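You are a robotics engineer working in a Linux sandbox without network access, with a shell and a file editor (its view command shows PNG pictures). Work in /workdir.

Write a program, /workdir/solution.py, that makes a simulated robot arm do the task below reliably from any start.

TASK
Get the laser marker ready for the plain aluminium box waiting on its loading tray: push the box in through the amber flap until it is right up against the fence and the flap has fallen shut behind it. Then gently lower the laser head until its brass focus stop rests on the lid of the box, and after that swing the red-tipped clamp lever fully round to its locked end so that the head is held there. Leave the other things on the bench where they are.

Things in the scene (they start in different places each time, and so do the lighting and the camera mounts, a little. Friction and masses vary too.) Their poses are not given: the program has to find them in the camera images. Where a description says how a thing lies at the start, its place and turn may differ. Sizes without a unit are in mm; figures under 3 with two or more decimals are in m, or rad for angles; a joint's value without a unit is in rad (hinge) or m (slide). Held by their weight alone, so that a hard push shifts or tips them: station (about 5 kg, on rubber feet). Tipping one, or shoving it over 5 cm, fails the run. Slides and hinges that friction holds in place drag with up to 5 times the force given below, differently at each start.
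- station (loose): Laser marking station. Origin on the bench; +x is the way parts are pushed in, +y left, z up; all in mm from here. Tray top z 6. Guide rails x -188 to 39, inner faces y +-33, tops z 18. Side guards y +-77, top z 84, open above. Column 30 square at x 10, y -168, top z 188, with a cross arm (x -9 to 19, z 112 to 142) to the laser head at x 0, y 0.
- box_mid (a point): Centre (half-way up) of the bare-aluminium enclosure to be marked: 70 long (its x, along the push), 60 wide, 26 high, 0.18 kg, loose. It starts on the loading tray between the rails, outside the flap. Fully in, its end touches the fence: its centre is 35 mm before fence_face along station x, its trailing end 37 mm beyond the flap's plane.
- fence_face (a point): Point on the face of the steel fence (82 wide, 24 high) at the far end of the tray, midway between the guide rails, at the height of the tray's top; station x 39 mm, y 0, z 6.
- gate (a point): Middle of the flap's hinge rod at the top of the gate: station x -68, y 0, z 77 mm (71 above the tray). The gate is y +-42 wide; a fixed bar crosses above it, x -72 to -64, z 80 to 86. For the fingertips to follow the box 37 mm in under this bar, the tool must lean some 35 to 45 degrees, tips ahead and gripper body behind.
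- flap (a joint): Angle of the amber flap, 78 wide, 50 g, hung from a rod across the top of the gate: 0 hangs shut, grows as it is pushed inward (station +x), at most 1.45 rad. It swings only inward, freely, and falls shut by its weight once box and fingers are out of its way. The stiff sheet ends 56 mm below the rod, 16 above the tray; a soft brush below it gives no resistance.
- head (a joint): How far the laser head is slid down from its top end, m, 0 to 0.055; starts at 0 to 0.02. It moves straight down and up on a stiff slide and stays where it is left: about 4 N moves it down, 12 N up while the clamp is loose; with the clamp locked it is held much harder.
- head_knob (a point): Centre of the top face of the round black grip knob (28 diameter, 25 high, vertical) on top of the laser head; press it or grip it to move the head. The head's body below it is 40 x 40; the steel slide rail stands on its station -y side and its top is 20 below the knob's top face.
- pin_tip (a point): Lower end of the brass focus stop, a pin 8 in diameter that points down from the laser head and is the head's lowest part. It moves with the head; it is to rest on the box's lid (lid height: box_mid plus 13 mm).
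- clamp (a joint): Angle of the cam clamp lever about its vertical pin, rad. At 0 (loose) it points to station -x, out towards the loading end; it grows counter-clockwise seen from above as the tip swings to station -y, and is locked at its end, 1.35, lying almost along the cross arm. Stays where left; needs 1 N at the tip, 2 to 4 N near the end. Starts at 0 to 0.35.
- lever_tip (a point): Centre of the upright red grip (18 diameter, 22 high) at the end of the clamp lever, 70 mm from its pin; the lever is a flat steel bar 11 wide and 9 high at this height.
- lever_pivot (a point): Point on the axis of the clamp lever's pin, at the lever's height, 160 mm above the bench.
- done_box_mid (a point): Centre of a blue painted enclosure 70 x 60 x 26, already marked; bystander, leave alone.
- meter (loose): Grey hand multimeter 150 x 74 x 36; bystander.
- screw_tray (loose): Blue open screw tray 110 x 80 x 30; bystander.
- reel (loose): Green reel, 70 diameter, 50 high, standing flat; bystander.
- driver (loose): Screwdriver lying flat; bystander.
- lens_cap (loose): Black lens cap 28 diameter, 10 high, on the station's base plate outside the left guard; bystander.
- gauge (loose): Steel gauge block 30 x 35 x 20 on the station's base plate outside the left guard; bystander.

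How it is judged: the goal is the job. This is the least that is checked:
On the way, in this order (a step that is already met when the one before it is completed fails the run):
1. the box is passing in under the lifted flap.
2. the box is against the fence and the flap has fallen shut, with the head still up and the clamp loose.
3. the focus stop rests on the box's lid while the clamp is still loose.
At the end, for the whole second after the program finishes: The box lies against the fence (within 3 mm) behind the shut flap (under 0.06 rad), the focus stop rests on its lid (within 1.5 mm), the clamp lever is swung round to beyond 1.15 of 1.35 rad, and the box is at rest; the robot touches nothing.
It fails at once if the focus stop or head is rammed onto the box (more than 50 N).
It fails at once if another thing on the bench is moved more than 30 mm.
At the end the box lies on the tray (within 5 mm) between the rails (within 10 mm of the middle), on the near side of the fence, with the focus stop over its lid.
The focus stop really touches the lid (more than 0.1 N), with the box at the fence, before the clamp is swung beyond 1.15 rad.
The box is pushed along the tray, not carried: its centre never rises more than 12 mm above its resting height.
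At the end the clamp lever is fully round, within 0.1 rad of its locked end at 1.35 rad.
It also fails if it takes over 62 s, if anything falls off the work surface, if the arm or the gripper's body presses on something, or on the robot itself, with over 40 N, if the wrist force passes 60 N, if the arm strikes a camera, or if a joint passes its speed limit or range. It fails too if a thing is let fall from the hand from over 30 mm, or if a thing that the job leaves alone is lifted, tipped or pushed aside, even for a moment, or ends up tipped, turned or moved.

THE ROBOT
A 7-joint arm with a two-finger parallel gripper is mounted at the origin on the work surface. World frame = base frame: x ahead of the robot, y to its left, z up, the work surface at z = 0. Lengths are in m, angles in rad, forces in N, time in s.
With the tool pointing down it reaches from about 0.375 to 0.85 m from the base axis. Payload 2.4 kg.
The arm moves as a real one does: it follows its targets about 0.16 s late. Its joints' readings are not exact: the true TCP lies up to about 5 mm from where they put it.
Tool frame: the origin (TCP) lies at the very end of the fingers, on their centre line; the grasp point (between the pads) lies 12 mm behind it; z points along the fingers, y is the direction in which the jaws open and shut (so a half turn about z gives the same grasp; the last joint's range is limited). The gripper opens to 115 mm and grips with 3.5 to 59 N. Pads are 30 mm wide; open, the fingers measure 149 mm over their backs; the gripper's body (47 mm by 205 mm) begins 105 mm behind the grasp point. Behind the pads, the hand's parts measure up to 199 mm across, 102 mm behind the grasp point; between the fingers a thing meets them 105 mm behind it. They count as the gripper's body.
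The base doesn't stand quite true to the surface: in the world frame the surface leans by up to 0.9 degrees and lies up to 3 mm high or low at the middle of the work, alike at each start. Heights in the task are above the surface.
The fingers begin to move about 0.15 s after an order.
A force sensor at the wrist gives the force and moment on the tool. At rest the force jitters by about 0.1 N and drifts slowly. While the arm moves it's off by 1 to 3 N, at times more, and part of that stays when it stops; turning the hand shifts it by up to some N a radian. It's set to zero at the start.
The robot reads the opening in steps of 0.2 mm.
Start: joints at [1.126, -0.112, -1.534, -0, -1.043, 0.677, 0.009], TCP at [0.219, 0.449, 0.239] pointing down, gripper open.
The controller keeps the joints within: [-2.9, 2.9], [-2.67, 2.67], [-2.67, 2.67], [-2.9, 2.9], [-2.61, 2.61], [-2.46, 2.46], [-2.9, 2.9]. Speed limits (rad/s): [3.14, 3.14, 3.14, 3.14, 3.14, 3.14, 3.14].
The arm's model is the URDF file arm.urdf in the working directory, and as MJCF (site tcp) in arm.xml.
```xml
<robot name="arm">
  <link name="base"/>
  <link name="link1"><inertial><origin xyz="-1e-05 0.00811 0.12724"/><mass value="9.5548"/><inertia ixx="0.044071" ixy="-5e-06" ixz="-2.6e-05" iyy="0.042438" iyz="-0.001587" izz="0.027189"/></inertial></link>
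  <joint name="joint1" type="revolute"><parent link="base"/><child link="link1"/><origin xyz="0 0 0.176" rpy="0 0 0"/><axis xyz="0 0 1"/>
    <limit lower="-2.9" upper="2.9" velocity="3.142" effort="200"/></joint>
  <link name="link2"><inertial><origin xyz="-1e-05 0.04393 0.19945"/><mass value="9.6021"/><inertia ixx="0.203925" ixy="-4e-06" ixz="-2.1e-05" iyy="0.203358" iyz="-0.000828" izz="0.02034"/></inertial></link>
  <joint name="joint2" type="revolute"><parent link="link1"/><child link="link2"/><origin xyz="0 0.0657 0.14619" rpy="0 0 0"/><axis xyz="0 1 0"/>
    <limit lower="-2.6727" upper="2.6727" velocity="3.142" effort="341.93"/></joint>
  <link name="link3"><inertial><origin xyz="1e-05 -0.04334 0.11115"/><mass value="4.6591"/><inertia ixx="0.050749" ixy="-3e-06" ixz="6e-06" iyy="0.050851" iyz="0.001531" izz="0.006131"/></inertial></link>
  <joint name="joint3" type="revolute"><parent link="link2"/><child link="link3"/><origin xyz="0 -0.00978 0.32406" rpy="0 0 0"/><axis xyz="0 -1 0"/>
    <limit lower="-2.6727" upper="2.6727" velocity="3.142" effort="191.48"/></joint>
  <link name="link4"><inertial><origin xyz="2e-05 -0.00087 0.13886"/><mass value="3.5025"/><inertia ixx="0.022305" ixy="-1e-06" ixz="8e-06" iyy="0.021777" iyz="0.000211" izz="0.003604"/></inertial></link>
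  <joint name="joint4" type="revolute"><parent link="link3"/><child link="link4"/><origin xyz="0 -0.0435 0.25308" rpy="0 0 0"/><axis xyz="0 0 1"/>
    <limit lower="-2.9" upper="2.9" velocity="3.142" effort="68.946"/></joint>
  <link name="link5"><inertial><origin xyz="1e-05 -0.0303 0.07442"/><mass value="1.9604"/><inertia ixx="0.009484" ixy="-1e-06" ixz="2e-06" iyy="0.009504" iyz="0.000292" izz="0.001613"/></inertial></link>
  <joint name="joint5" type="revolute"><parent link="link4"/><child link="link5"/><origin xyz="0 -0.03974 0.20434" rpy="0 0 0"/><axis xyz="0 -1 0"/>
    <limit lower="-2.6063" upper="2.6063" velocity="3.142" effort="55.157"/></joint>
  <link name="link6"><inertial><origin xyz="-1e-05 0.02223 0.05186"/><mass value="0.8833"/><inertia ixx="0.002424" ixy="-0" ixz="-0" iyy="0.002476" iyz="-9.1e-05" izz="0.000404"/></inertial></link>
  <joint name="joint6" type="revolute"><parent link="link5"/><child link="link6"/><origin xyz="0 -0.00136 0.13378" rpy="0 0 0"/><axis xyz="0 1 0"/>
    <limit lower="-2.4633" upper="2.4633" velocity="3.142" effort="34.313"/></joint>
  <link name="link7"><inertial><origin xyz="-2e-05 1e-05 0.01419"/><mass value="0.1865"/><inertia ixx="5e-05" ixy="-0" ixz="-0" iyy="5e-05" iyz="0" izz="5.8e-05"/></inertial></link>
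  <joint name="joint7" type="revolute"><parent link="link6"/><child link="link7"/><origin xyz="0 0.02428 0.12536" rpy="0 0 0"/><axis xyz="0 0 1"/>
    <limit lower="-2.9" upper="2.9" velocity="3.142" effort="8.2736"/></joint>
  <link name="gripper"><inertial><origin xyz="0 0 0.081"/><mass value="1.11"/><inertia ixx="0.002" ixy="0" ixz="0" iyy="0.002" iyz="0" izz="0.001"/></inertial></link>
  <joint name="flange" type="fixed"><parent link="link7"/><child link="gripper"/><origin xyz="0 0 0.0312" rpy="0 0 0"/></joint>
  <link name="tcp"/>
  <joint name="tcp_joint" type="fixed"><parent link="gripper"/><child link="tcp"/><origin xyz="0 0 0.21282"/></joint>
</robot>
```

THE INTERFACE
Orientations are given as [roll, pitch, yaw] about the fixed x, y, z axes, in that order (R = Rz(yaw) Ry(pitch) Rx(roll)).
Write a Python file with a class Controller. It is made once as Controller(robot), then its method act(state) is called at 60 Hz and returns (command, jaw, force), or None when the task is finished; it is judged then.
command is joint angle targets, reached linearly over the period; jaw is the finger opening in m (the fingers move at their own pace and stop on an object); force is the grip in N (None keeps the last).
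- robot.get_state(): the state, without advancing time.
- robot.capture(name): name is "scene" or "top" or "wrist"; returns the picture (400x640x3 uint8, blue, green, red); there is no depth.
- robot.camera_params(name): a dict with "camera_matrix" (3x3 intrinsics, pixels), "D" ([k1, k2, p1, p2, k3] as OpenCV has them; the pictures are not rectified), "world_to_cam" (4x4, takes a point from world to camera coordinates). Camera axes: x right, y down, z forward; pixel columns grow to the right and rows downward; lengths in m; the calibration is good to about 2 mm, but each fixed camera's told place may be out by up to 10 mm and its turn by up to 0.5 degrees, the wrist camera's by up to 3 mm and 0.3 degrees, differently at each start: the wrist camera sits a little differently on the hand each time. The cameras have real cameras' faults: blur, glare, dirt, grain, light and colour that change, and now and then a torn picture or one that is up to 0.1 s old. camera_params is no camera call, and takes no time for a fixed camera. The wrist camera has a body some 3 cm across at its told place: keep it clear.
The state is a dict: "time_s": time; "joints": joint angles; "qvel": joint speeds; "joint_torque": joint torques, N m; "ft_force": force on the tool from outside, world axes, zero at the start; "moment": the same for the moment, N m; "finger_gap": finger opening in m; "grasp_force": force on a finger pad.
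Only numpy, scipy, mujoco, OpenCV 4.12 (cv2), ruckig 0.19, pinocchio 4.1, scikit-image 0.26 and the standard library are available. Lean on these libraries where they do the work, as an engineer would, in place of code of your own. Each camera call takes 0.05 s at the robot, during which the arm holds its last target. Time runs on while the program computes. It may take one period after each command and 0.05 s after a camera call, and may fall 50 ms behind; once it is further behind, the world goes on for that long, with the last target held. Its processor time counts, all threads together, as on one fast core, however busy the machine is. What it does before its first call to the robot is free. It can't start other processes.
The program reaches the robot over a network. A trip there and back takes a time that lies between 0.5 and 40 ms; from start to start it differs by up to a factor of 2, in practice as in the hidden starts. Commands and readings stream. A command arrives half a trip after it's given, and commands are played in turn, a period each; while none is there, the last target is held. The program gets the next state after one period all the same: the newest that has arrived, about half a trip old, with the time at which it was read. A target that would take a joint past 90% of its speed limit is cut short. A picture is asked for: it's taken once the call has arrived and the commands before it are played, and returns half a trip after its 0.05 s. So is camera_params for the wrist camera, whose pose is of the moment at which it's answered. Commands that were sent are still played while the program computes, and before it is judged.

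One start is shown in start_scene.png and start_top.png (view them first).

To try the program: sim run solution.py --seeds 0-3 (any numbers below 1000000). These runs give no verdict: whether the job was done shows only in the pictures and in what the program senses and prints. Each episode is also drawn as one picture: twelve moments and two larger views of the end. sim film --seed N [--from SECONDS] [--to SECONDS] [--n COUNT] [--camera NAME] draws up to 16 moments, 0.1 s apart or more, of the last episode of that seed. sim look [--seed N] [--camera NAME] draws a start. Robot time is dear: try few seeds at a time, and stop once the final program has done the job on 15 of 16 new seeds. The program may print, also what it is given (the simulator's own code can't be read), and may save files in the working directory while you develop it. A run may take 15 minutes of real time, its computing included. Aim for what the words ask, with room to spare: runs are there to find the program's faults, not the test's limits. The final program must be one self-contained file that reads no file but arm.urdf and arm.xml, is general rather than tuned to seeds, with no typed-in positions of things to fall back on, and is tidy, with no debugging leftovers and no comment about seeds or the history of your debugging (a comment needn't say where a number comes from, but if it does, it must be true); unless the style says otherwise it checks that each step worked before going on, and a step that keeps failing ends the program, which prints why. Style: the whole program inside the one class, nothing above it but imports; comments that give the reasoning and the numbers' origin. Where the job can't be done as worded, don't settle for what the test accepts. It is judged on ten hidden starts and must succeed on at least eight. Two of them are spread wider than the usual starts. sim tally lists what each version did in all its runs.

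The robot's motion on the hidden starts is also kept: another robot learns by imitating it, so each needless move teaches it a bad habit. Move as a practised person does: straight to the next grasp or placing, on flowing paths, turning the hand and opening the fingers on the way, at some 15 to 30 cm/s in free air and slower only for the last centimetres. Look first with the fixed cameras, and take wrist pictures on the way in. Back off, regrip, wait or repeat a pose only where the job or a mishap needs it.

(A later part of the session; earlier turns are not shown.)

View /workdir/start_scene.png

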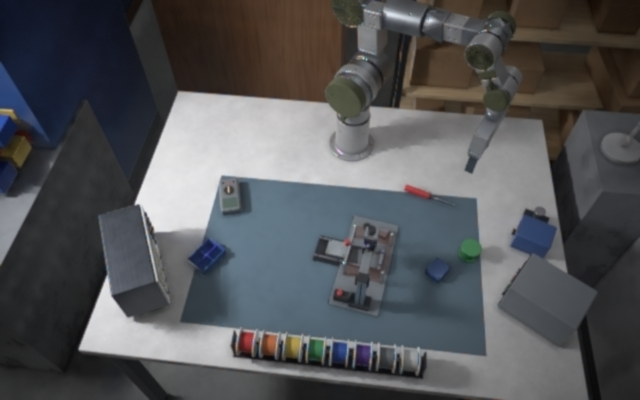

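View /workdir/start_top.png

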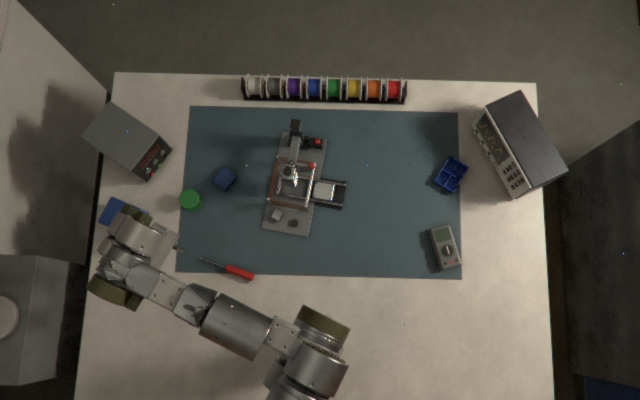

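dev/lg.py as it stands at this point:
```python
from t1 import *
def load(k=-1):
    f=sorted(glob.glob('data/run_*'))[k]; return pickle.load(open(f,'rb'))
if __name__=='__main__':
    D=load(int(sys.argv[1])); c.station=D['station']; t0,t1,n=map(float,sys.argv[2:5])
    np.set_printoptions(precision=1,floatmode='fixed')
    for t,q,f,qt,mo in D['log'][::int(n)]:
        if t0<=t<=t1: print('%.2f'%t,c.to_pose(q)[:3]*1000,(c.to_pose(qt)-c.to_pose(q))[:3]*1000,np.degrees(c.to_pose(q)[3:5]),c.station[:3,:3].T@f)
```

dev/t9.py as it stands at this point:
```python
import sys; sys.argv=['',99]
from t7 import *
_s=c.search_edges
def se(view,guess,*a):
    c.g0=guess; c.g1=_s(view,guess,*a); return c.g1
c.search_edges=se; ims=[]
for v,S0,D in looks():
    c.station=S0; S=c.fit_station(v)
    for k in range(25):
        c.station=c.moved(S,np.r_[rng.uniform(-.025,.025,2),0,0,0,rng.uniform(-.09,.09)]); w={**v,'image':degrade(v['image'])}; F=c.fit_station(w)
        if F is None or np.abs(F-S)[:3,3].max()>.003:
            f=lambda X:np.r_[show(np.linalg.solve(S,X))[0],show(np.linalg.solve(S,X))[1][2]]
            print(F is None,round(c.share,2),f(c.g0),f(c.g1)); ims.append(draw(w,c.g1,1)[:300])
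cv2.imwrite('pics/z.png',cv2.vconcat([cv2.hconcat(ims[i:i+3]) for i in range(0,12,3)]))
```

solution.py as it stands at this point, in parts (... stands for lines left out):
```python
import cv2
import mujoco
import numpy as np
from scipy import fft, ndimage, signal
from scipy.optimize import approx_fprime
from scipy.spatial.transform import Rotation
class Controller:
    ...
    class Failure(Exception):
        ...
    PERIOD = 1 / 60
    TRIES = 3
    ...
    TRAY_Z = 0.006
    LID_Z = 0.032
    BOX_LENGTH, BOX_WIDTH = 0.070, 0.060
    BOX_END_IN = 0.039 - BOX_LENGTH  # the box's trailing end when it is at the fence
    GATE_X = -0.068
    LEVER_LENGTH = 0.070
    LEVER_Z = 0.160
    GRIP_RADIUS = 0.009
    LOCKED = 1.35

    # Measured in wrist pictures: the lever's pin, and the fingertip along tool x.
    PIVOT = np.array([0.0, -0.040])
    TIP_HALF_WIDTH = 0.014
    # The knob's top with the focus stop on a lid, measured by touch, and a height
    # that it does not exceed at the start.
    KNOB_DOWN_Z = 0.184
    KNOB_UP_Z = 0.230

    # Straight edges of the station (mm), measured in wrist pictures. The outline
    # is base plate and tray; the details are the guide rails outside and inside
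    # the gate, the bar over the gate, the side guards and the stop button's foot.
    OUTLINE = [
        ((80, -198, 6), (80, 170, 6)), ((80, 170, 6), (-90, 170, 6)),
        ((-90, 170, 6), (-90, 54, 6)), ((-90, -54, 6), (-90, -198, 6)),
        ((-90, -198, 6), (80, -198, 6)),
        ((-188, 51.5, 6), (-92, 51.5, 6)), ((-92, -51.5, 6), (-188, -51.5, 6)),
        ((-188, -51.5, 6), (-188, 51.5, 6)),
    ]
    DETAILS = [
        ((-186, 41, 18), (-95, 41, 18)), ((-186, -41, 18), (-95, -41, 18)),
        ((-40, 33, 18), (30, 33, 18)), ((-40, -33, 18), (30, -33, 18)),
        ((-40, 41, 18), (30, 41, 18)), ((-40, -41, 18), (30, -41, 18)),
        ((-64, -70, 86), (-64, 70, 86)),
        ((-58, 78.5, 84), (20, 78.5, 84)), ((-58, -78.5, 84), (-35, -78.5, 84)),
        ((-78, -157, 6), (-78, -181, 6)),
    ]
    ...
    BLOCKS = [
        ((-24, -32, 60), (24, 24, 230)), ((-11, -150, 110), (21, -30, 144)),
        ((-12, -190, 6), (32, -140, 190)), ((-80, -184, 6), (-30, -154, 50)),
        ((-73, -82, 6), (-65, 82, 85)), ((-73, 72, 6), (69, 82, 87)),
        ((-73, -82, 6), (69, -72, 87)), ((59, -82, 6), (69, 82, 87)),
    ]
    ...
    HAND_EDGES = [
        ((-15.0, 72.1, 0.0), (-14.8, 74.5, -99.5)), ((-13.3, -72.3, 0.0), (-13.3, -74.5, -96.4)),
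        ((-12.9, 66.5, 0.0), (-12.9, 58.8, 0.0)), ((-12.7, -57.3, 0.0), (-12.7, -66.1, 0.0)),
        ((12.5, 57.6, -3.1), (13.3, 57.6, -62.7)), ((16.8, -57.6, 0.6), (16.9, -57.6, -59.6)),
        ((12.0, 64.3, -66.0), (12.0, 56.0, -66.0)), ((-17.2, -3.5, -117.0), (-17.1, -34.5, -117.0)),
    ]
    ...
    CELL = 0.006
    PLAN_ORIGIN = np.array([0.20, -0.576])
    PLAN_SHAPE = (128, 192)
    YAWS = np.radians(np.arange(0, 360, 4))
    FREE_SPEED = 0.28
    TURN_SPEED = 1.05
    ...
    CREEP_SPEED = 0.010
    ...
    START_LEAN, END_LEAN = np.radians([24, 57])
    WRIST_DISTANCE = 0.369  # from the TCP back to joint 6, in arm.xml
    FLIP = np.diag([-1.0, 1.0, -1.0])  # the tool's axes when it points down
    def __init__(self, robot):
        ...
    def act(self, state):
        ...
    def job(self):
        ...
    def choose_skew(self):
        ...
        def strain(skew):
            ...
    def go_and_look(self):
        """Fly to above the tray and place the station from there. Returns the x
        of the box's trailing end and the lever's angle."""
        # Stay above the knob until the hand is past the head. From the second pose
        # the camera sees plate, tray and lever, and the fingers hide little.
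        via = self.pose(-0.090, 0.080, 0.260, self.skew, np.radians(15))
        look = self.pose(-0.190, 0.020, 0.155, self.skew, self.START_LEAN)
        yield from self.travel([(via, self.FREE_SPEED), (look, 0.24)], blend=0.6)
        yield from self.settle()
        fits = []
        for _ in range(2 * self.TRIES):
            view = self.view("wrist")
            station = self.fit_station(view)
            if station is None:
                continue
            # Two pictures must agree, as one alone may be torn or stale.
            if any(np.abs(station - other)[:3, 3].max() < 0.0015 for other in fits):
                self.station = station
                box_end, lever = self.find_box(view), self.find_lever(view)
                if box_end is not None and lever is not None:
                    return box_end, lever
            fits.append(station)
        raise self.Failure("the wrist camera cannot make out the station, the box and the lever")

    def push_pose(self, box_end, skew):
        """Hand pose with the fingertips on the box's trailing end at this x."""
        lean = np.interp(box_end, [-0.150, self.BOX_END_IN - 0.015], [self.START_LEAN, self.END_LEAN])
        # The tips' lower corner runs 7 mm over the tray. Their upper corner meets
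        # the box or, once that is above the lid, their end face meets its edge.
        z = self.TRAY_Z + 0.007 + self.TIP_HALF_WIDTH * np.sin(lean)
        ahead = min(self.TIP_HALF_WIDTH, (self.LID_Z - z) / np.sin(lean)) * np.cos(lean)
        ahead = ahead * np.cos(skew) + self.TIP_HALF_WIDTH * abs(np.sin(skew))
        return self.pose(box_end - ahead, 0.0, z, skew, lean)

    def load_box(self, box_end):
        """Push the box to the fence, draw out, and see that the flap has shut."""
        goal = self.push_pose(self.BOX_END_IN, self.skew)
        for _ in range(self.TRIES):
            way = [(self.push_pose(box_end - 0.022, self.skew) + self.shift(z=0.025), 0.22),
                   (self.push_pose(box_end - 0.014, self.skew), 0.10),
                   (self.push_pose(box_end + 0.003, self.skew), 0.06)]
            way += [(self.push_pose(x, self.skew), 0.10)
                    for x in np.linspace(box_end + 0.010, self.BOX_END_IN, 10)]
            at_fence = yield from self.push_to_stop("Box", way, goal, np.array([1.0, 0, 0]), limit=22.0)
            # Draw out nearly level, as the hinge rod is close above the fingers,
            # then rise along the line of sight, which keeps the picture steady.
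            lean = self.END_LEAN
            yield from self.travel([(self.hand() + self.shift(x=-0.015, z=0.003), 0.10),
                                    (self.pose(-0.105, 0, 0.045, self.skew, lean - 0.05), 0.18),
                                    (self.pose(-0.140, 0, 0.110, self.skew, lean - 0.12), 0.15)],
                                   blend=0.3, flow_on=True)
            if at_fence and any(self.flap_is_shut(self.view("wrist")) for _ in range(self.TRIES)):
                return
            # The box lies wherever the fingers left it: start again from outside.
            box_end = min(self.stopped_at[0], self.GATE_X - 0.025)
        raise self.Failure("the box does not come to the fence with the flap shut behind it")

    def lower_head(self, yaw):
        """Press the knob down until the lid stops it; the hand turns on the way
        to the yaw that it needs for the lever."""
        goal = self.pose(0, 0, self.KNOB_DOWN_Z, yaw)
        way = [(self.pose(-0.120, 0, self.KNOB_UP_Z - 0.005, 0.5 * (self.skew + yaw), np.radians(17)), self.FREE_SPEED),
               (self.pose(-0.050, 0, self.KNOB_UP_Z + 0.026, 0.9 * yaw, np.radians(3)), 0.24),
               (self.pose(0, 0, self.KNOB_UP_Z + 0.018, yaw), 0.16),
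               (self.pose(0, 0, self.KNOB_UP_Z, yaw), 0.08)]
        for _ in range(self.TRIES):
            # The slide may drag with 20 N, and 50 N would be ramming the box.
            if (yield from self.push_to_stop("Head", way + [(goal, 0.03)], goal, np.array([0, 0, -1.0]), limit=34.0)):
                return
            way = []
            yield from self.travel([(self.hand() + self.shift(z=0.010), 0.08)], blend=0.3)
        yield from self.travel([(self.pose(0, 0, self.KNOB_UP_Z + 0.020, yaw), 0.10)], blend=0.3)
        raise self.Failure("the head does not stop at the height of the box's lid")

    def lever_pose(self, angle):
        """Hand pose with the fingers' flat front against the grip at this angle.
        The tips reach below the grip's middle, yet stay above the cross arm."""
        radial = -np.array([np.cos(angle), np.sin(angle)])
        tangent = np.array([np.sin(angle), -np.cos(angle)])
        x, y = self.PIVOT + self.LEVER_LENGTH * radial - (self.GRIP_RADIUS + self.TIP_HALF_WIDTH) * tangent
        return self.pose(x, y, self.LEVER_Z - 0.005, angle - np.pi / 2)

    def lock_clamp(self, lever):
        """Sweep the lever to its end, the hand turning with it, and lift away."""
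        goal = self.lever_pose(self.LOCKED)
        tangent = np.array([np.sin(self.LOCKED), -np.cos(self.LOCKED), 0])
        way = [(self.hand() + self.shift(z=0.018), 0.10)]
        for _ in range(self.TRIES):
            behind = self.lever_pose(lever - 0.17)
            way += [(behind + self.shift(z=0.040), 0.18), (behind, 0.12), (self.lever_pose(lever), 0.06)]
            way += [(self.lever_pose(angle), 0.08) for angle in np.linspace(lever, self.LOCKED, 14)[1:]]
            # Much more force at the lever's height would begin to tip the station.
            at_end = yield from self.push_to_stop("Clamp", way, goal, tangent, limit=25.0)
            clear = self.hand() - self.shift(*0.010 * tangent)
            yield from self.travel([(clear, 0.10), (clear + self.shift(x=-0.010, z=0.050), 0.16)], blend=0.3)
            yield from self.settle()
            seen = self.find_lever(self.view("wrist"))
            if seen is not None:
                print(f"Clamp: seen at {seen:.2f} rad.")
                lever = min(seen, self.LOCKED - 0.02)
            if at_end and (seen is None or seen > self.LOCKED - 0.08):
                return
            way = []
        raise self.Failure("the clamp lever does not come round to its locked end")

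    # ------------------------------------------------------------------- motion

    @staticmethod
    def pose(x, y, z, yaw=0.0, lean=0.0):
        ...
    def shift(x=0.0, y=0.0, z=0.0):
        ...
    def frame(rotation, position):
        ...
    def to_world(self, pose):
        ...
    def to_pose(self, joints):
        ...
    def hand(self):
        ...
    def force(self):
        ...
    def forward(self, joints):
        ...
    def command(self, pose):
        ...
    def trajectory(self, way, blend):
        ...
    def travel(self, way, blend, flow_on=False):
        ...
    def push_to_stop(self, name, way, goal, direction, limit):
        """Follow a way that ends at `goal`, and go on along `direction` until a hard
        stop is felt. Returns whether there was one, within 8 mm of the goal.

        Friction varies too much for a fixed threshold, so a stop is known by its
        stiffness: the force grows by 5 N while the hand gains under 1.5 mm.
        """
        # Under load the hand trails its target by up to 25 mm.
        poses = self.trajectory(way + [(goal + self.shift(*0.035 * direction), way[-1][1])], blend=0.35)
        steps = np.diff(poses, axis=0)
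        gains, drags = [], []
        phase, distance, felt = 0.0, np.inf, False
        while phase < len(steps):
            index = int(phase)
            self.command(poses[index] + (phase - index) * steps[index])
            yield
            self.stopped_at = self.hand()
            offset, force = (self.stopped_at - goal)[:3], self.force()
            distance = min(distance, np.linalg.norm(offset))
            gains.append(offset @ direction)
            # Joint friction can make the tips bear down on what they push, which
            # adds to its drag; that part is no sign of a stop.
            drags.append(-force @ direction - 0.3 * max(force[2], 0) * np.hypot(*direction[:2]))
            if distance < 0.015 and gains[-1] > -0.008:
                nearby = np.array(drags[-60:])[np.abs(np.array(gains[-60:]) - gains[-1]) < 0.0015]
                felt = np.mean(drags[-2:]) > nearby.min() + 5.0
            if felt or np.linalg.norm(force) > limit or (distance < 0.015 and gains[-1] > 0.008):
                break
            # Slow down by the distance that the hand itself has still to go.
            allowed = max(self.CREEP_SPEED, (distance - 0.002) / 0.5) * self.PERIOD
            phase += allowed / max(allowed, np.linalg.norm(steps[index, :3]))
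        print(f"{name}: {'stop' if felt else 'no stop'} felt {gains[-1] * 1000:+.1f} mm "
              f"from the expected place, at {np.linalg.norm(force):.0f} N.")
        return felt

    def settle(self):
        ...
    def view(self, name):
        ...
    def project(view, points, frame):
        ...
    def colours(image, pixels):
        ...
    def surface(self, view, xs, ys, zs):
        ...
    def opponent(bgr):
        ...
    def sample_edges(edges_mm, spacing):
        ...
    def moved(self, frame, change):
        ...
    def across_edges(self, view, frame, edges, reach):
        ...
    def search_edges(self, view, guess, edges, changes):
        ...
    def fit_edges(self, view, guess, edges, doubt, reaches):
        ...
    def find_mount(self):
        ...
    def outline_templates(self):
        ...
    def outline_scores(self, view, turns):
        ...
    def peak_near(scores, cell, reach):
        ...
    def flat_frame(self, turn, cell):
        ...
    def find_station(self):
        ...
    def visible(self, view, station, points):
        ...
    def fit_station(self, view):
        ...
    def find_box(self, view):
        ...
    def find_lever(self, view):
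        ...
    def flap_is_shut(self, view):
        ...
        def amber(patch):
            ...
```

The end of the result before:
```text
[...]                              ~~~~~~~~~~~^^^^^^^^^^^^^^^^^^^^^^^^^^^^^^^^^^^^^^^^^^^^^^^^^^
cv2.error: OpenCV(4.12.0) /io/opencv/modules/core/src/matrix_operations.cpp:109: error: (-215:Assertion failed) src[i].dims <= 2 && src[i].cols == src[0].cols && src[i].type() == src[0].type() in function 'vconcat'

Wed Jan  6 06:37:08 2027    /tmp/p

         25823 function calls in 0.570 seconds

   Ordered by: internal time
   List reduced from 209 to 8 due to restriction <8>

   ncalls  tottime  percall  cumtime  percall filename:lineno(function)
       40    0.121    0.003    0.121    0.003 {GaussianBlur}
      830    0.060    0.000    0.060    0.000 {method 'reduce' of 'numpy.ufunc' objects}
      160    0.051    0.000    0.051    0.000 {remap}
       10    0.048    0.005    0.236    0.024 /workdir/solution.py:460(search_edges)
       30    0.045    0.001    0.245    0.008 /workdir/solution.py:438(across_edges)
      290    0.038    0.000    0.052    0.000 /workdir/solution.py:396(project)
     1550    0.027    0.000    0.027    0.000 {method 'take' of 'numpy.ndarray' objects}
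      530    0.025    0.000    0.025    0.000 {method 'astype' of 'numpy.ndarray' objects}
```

```bash
cd /workdir; python - <<'E'
s=open('solution.py').read()
a=s.index('        yield from self.travel([(via'); b=s.index('    def push_pose')
s=s[:a]+'''        # Should glare or dirt spoil that view, try one from the side.
        aside = look + self.shift(y=0.060, z=0.025)
        for way in ([(via, self.FREE_SPEED), (look, 0.24)], [(aside, 0.20)]):
            yield from self.travel(way, blend=0.6)
            yield from self.settle()
            found = self.look()
            if found:
                return found
        raise self.Failure("the wrist camera cannot make out the station, the box and the lever")

    def look(self):
        """Take wrist pictures until two agree, as one alone may be torn or stale."""
        fits = []
        for _ in range(2 + self.TRIES):
            view = self.view("wrist")
            station = self.fit_station(view)
            if station is None:
                continue
            if any(np.abs(station - other)[:3, 3].max() < 0.002 for other in fits):
                self.station = station
                box_end, lever = self.find_box(view), self.find_lever(view)
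                if box_end is not None and lever is not None:
                    return box_end, lever
            fits.append(station)
        return None

'''+s[b:]
open('solution.py','w').write(s)
E
cat solution.py dev/wrap.py > dev/d.py; sim run dev/d.py --seeds 2-2; sim run dev/d.py --seeds 4-5
```

```text
seed 2: ran (18.81 s, 0.31 s of it while the program computed)
  peaks (forces smoothed over 0.04 s; joint_speed as a share of its limit): {'wrist_N': 17.86, 'joint_speed': 0.53}
  printed:
    Box: stop felt +4.3 mm from the expected place, at 16 N.
    Head: stop felt -1.8 mm from the expected place, at 15 N.
    Clamp: stop felt +2.9 mm from the expected place, at 7 N.
    Clamp: seen at 1.35 rad.
    Done: box at the fence, flap shut, head on the lid, clamp locked.
    {'lever': 0.322, 'box': -0.155, 'skew': 0.0, 'shares': [1.0, 0.91, 0.91]} [ 5.877e-01 -3.580e-02 -4.000e-04] [0.05, 0.05, 74.41] 7
seed 2 drawn, picture: /workdir/pics/film_8_2.png
1 run
seed 4: ran (19.57 s, 0.24 s of it while the program computed)
  peaks (forces smoothed over 0.04 s; joint_speed as a share of its limit): {'wrist_N': 18.59, 'joint_speed': 0.54}
  printed:
    Box: stop felt +4.6 mm from the expected place, at 14 N.
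    Head: stop felt -1.4 mm from the expected place, at 15 N.
    Clamp: stop felt +3.1 mm from the expected place, at 9 N.
    Clamp: seen at 1.36 rad.
    Done: box at the fence, flap shut, head on the lid, clamp locked.
    {'lever': 0.181, 'box': -0.156, 'skew': 0.0, 'shares': [1.0, 0.93, 0.91]} [ 5.454e-01 -4.190e-02  2.000e-04] [0.03, 0.05, 74.07] 7
seed 5: ran (19.4 s, 0.33 s of it while the program computed)
  peaks (forces smoothed over 0.04 s; joint_speed as a share of its limit): {'wrist_N': 18.13, 'joint_speed': 0.59}
  printed:
    Box: stop felt +5.4 mm from the expected place, at 15 N.
    Head: stop felt -0.3 mm from the expected place, at 14 N.
    Clamp: stop felt +3.4 mm from the expected place, at 10 N.
    Clamp: seen at 1.36 rad.
    Done: box at the fence, flap shut, head on the lid, clamp locked.
    {'lever': 0.084, 'box': -0.168, 'skew': 0.0, 'shares': [0.99, 0.9, 0.91]} [0.5291 0.1555 0.002 ] [0.02, 0.05, 81.7] 7
seed 4 drawn, picture: /workdir/pics/film_10_4.png
seed 5 drawn, picture: /workdir/pics/film_10_5.png
2 run
```

View /workdir/pics/film_10_5.png

```bash
cd /workdir; python -c "import matplotlib" 2>&1; cat > dev/pl.py <<'E'
from lg import *
rows=[]
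for k in map(int,sys.argv[1:]):
    D=load(k); c.station=D['station']; L=D['log']; t=np.array([l[0] for l in L]); P=np.array([c.to_pose(l[1]) for l in L]); F=np.array([l[2] for l in L])@c.station[:3,:3]
    v=np.linalg.norm(np.gradient(ndi:=__import__('scipy.ndimage').ndimage.uniform_filter1d(P[:,:3],3,axis=0),axis=0),axis=1)/np.maximum(np.gradient(t),1e-3)
    im=np.full((380,1800,3),255,np.uint8); X=t*85
    for s in range(22): cv2.line(im,(s*85,0),(s*85,380),(225,)*3); cv2.putText(im,str(s),(s*85,12),0,.4,(0,0,0))
    for y in (260,190,120,50,330): cv2.line(im,(0,y),(1800,y),(225,)*3)
    for y,col in ((F[:,0]*7,(0,0,255)),(F[:,1]*7,(0,160,0)),(F[:,2]*7,(255,0,0)),(v*700,(0,0,0))): cv2.polylines(im,[np.c_[X,260-y].astype(np.int32)],False,col,1,cv2.LINE_AA)
    rows.append(im)
cv2.imwrite('pics/z.png',cv2.vconcat(rows))
E
python dev/pl.py -3 -2 -1
```

View /workdir/pics/z.png

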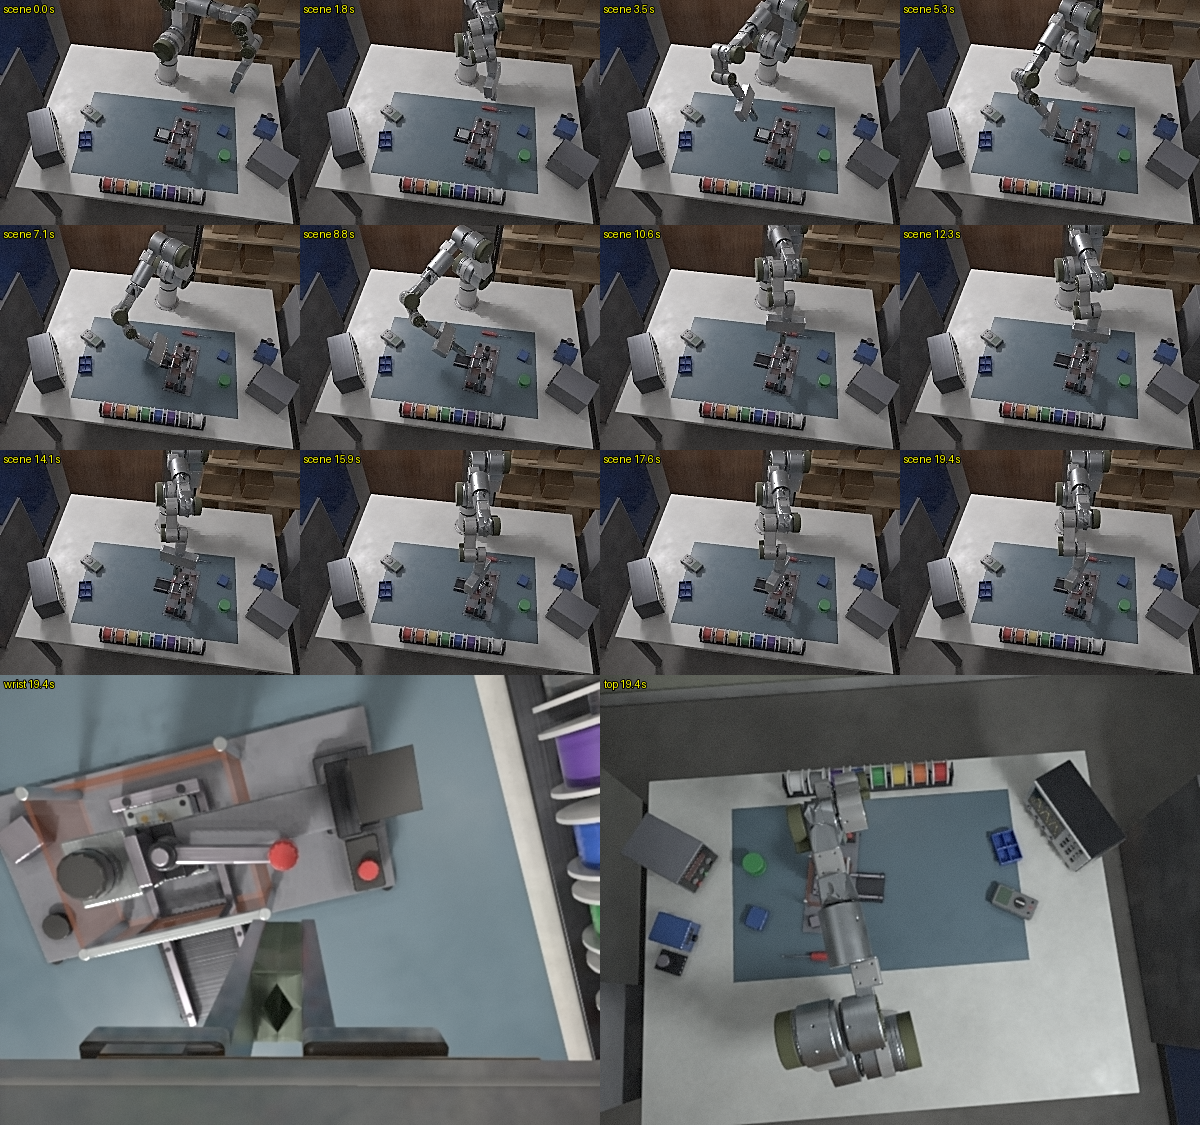

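```text
Traceback (most recent call last):
  File "<string>", line 1, in <module>
    import matplotlib
ModuleNotFoundError: No module named 'matplotlib'
```

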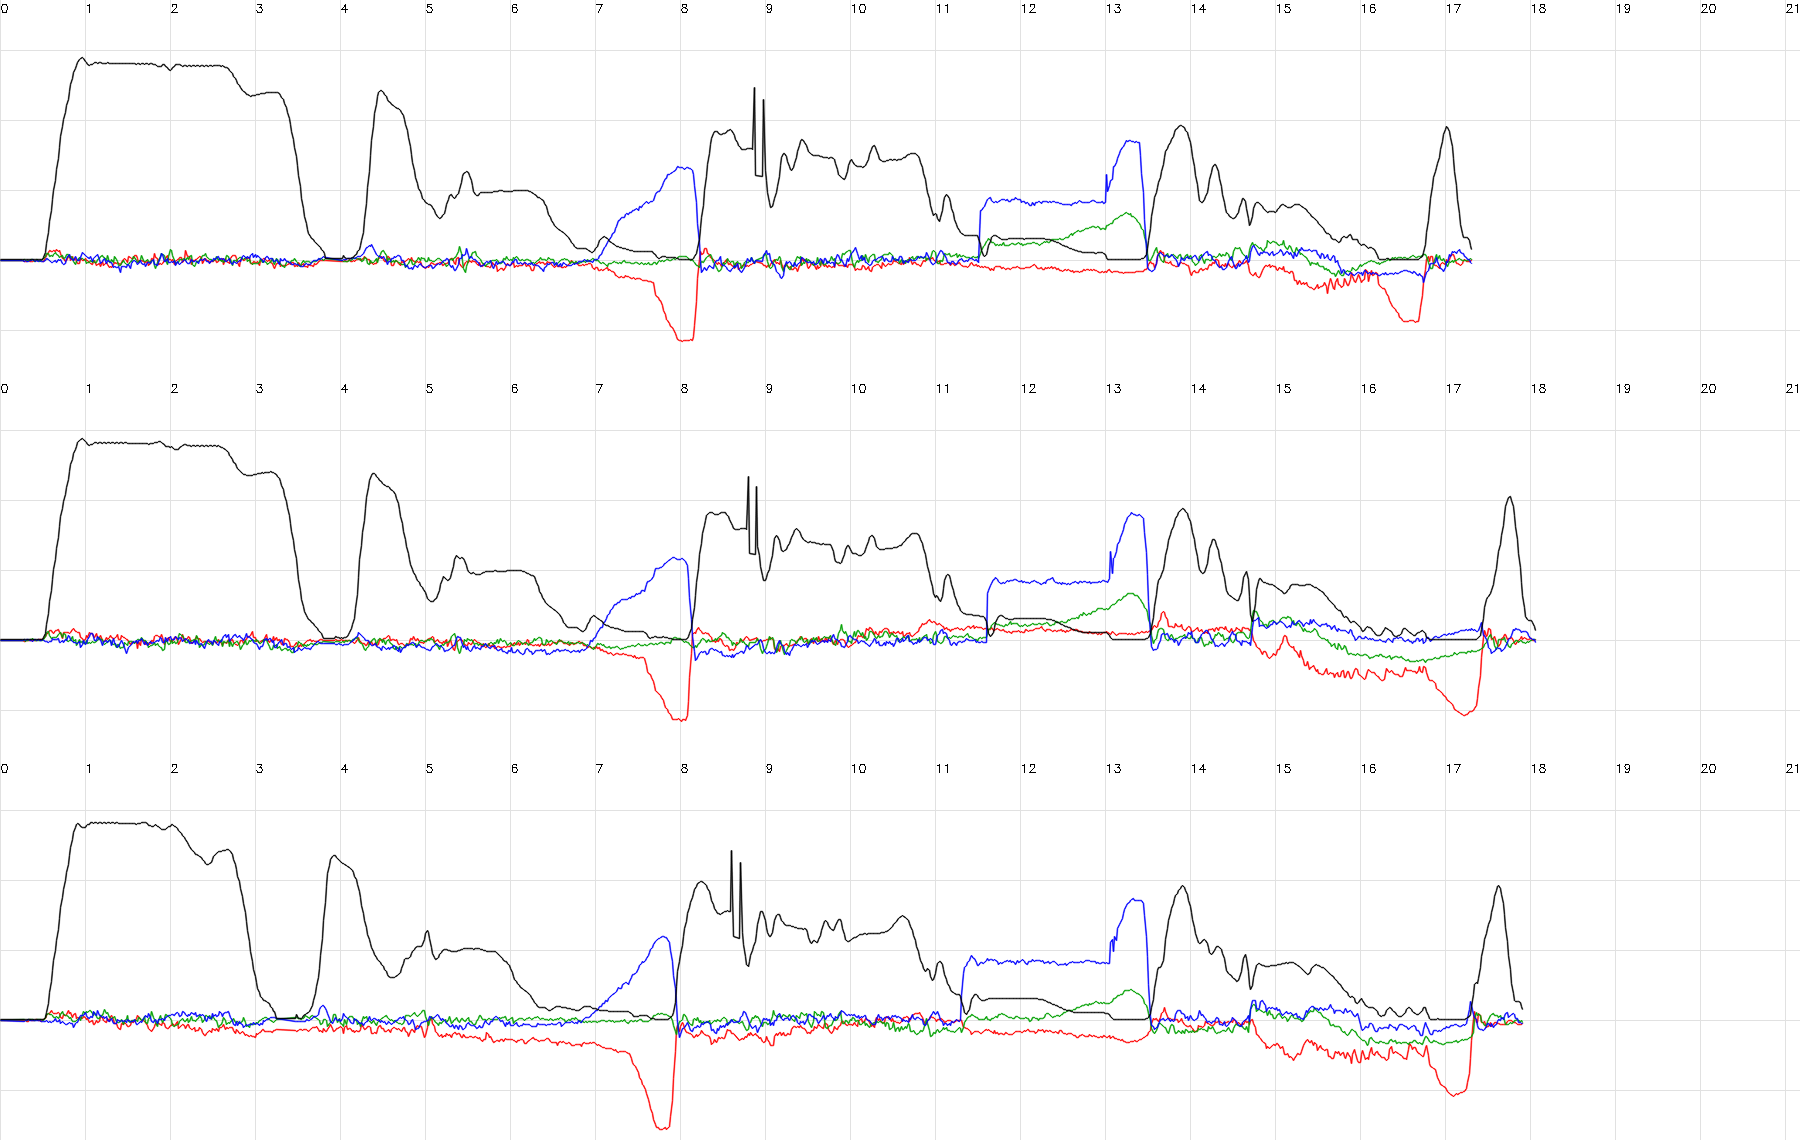

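```bash
cd /workdir; python - <<'E'
s=open('solution.py').read()
def rep(a,b):
    global s
    assert s.count(a)==1,a
    s=s.replace(a,b)
rep('''    TIP_HALF_WIDTH = 0.014
    # The knob's top with the focus stop on a lid, measured by touch, and a height
    # that it does not exceed at the start.
    KNOB_DOWN_Z = 0.184
    KNOB_UP_Z = 0.230
''','''    TIP_HALF_WIDTH = 0.014
    # Measured by touch: how much further than their outline suggests the tips go
    # before fence or lever end is felt, and the knob's top with the focus stop on
    # the lid. The knob was met 25 to 45 mm above that.
    TIP_GIVE = 0.003
    KNOB_DOWN_Z = 0.183
    KNOB_UP_Z = 0.230
''')
rep('''        lean = np.interp(box_end, [-0.150, self.BOX_END_IN - 0.015], [self.START_LEAN, self.END_LEAN])
''','''        progress = max(box_end + 0.150, 0) / (self.BOX_END_IN + 0.150)
        lean = self.START_LEAN + progress * (self.END_LEAN - self.START_LEAN)
''')
rep("self.pose(box_end - ahead, 0.0","self.pose(box_end - ahead + self.TIP_GIVE, 0.0")
rep("(self.GRIP_RADIUS + self.TIP_HALF_WIDTH) * tangent","standoff * tangent")
rep("        x, y = self.PIVOT + self","        standoff = self.GRIP_RADIUS + self.TIP_HALF_WIDTH - self.TIP_GIVE\n        x, y = self.PIVOT + self")
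rep("lever - 0.17","lever - 0.2")
a=s.index('            way = [(self.push_pose(box_end - 0.022'); b=s.index('        raise self.Failure("the box does not')
s=s[:a]+'''            way = [(self.push_pose(box_end - 0.025, self.skew) + self.shift(z=0.025), 0.22),
                   (self.push_pose(box_end - 0.017, self.skew), 0.10),
                   (self.push_pose(box_end, self.skew), 0.06)]
            # The hand keeps tipping to the last: were it to stop, joints would
            # reverse, and their friction would make the tips wander up and down.
            way += [(self.push_pose(x, self.skew), 0.10)
                    for x in np.linspace(box_end + 0.010, self.BOX_END_IN + 0.008, 10)]
            at_fence = yield from self.push_to_stop("Box", way, goal, np.array([1.0, 0, 0]), limit=24.0)
            # Draw out nearly level, as the hinge rod is close above the fingers,
            # then rise along the line of sight, which keeps the picture steady.
            here = self.hand()
            out = self.pose(min(here[0] - 0.025, -0.105), 0, 0.045, self.skew, here[4] - 0.05)
            up = out + self.pose(-0.035, 0, 0.065, lean=-0.07)
            yield from self.travel([(here + self.shift(x=-0.015, z=0.003), 0.10), (out, 0.18), (up, 0.15)],
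                                   blend=0.3, flow_on=True)
            if at_fence and any(self.flap_is_shut(self.view("wrist")) for _ in range(self.TRIES)):
                return
            # The box lies where the fingers left it; come down outside the gate.
            box_end = min(here[0], self.GATE_X - 0.025)
'''+s[b:]
a=s.index('''               (self.pose(0, 0, self.KNOB_UP_Z, yaw), 0.08)]'''); b=s.index('    def lever_pose')
s=s[:a]+'''               (self.pose(0, 0, self.KNOB_UP_Z, yaw), 0.08), (goal, 0.03)]
        # The slide may drag with 20 N, and 50 N would be ramming the box.
        on_lid = yield from self.push_to_stop("Head", way, goal, np.array([0, 0, -1.0]), limit=36.0)
        if not on_lid:
            # Pressing again would mend neither a jammed slide nor a missing lid.
            yield from self.travel([(self.hand() + self.shift(z=0.040), 0.12)], blend=0.3)
            raise self.Failure("the head does not stop at the height of the box's lid")

'''+s[b:]
rep('''            seen = self.find_lever(self.view("wrist"))
            if seen is not None:
                print(f"Clamp: seen at {seen:.2f} rad.")
                lever = min(seen, self.LOCKED - 0.02)
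            if at_end and (seen is None or seen > self.LOCKED - 0.08):
                return
            way = []
''','''            seen = self.find_lever(self.view("wrist"))
            if seen is None:
                locked = at_end
            else:
                print(f"Clamp: seen at {seen:.2f} rad.")
                # The picture is good to about 0.02 rad: it can confirm or overrule the feel.
                locked = seen > self.LOCKED - (0.06 if at_end else 0.02)
                lever = seen
            if locked:
                return
            way = []
''')
rep('''        """Follow a way that ends at `goal`, and go on along `direction` until a hard
        stop is felt. Returns whether there was one, within 8 mm of the goal.''','''        """Follow a way to `goal`, and go on along `direction` until a hard stop
        is felt. Returns whether there was one, within 8 mm of the goal.''')
rep('''        poses = self.trajectory(way + [(goal + self.shift(*0.035 * direction), way[-1][1])], blend=0.35)
''','''        last, speed = way[-1]
        poses = self.trajectory(way + [(last + self.shift(*0.035 * direction), speed)], blend=0.35)
''')
rep('''            self.stopped_at = self.hand()
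            offset, force = (self.stopped_at - goal)[:3], self.force()
''','''            offset, force = (self.hand() - goal)[:3], self.force()
''')
rep("# Under load the hand trails its target by up to 25 mm.","# At the heaviest load allowed, the hand trails its target by some 25 mm.")
open('solution.py','w').write(s)
E
python dev/t2.py | grep -v '^ '
cat > dev/mishap.py <<'E'

_B2=Controller
class Controller(_B2):
    def choose_skew(s): return np.radians(-22)
    def push_to_stop(s,name,way,goal,d,limit):
        if name=='Box' and not hasattr(s,'once'):
            s.once=1; yield from s.travel(way[:-2],.35); yield from s.settle(); return True
        if name=='Clamp' and not hasattr(s,'once2'):
            s.once2=1; yield from s.travel(way[:-2],.35); yield from s.settle(); return True
        return (yield from super().push_to_stop(name,way,goal,d,limit))
    def flap_is_shut(s,v):
        r=super().flap_is_shut(v); print('flap shut',r); return r
E
cat solution.py dev/wrap.py dev/mishap.py > dev/m.py; sim run dev/m.py --seeds 6-6
cat > dev/t10.py <<'E'
from lg import *
ims=[]
for k in range(-int(sys.argv[1]),0):
    D=load(k); c.station=D['station']; c.target=q0
    for v in D['views']:
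        if v[0]=='wrist' and v[3] is not None and c.to_pose(v[4])[4]>.6:
            w={**v[2],'image':v[2]['image'].astype(np.float32)}
            am=lambda p:np.median((p[...,2]-p[...,0])/(p[...,2]+p[...,0]+10))
            print(k,round(am(c.surface(w,-.068,np.linspace(-.03,.03,21),np.linspace(.034,.048,8))),2),round(am(c.surface(w,np.linspace(-.08,-.04,9),np.linspace(-.135,-.105,9),.006)),2))
            im=w['image'].astype(np.uint8)
            for P in ([[-.068,y,z] for y,z in((-.03,.034),(.03,.034),(.03,.048),(-.03,.048))],[[x,y,.006] for x,y in((-.08,-.135),(-.08,-.105),(-.04,-.105),(-.04,-.135))]):
                cv2.polylines(im,[c.project(w,np.array(P),c.station).round().astype(np.int32)],True,(0,255,0))
            ims.append(im[:300])
ims+=[ims[0]*0]*(-len(ims)%3)
cv2.imwrite('pics/z.png',cv2.vconcat([cv2.hconcat(ims[i:i+3]) for i in range(0,len(ims),3)]))
E
python dev/t10.py 5
```

View /workdir/pics/z.png

```text
0.46 -0.11 58 0 ['3.6s f72 b139', '4.6s f6 b48', '4.3s f19 b67', '4.2s f12 b39'] 
0.46 -0.11 120 0 ['4.0s f27 b132', '4.5s f6 b48', '4.3s f19 b67', '4.2s f12 b39'] 
0.46 0.23 58 14 ['2.4s f69 b139', '4.5s f5 b35', '4.5s f19 b67', '4.2s f12 b39'] 
0.46 0.23 120 0 ['2.9s f45 b129', '4.5s f6 b48', '4.3s f19 b67', '4.2s f12 b39'] 
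0.68 -0.11 58 0 ['3.9s f75 b149', '4.6s f6 b48', '4.3s f19 b67', '4.2s f12 b39'] 
0.68 -0.11 120 -26 ['4.3s f49 b132', "the station stands out of the arm's reach"] 
0.68 0.23 58 0 ['3.0s f77 b157', '4.6s f6 b48', '4.3s f19 b67', '4.2s f12 b39'] 
0.68 0.23 120 -4 ['3.4s f63 b135', '4.5s f6 b44', '4.2s f19 b67', '4.2s f12 b39'] 
0.56 0.06 90 0 ['3.4s f67 b134', '4.6s f6 b48', '4.3s f19 b67', '4.2s f12 b39'] 
0.65 -0.06 108 -4 ['4.0s f59 b132', '4.5s f6 b44', '4.2s f19 b67', '4.2s f12 b39'] 
0.67 -0.08 115 -18 ['4.2s f54 b132', '4.5s f4 b33', '4.1s f18 b66', '4.2s f12 b39'] 
seed 6: ran (23.09 s, 0.38 s of it while the program computed)
  peaks (forces smoothed over 0.04 s; joint_speed as a share of its limit): {'wrist_N': 19.18, 'joint_speed': 0.62}
  printed:
    flap shut False
    flap shut False
    flap shut False
    Box: stop felt +1.3 mm from the expected place, at 14 N.
    flap shut True
    Head: stop felt -2.2 mm from the expected place, at 15 N.
    Clamp: seen at 1.16 rad.
    Clamp: stop felt -0.9 mm from the expected place, at 9 N.
    Clamp: seen at 1.34 rad.
    Done: box at the fence, flap shut, head on the lid, clamp locked.
    {'lever': 0.332, 'box': -0.147, 'skew': -0.384, 'shares': [0.99, 0.9, 0.89]} [0.4943 0.0765 0.0011] [0.03, 0.06, 84.97] 11
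seed 6 drawn, picture: /workdir/pics/film_11_6.png
1 run
-5 0.49 0.02
-4 0.37 0.02
-3 0.45 -0.02
-2 0.46 0.06
-1 -0.04 -0.03
-1 -0.04 -0.03
-1 -0.04 -0.03
-1 0.29 -0.03
```

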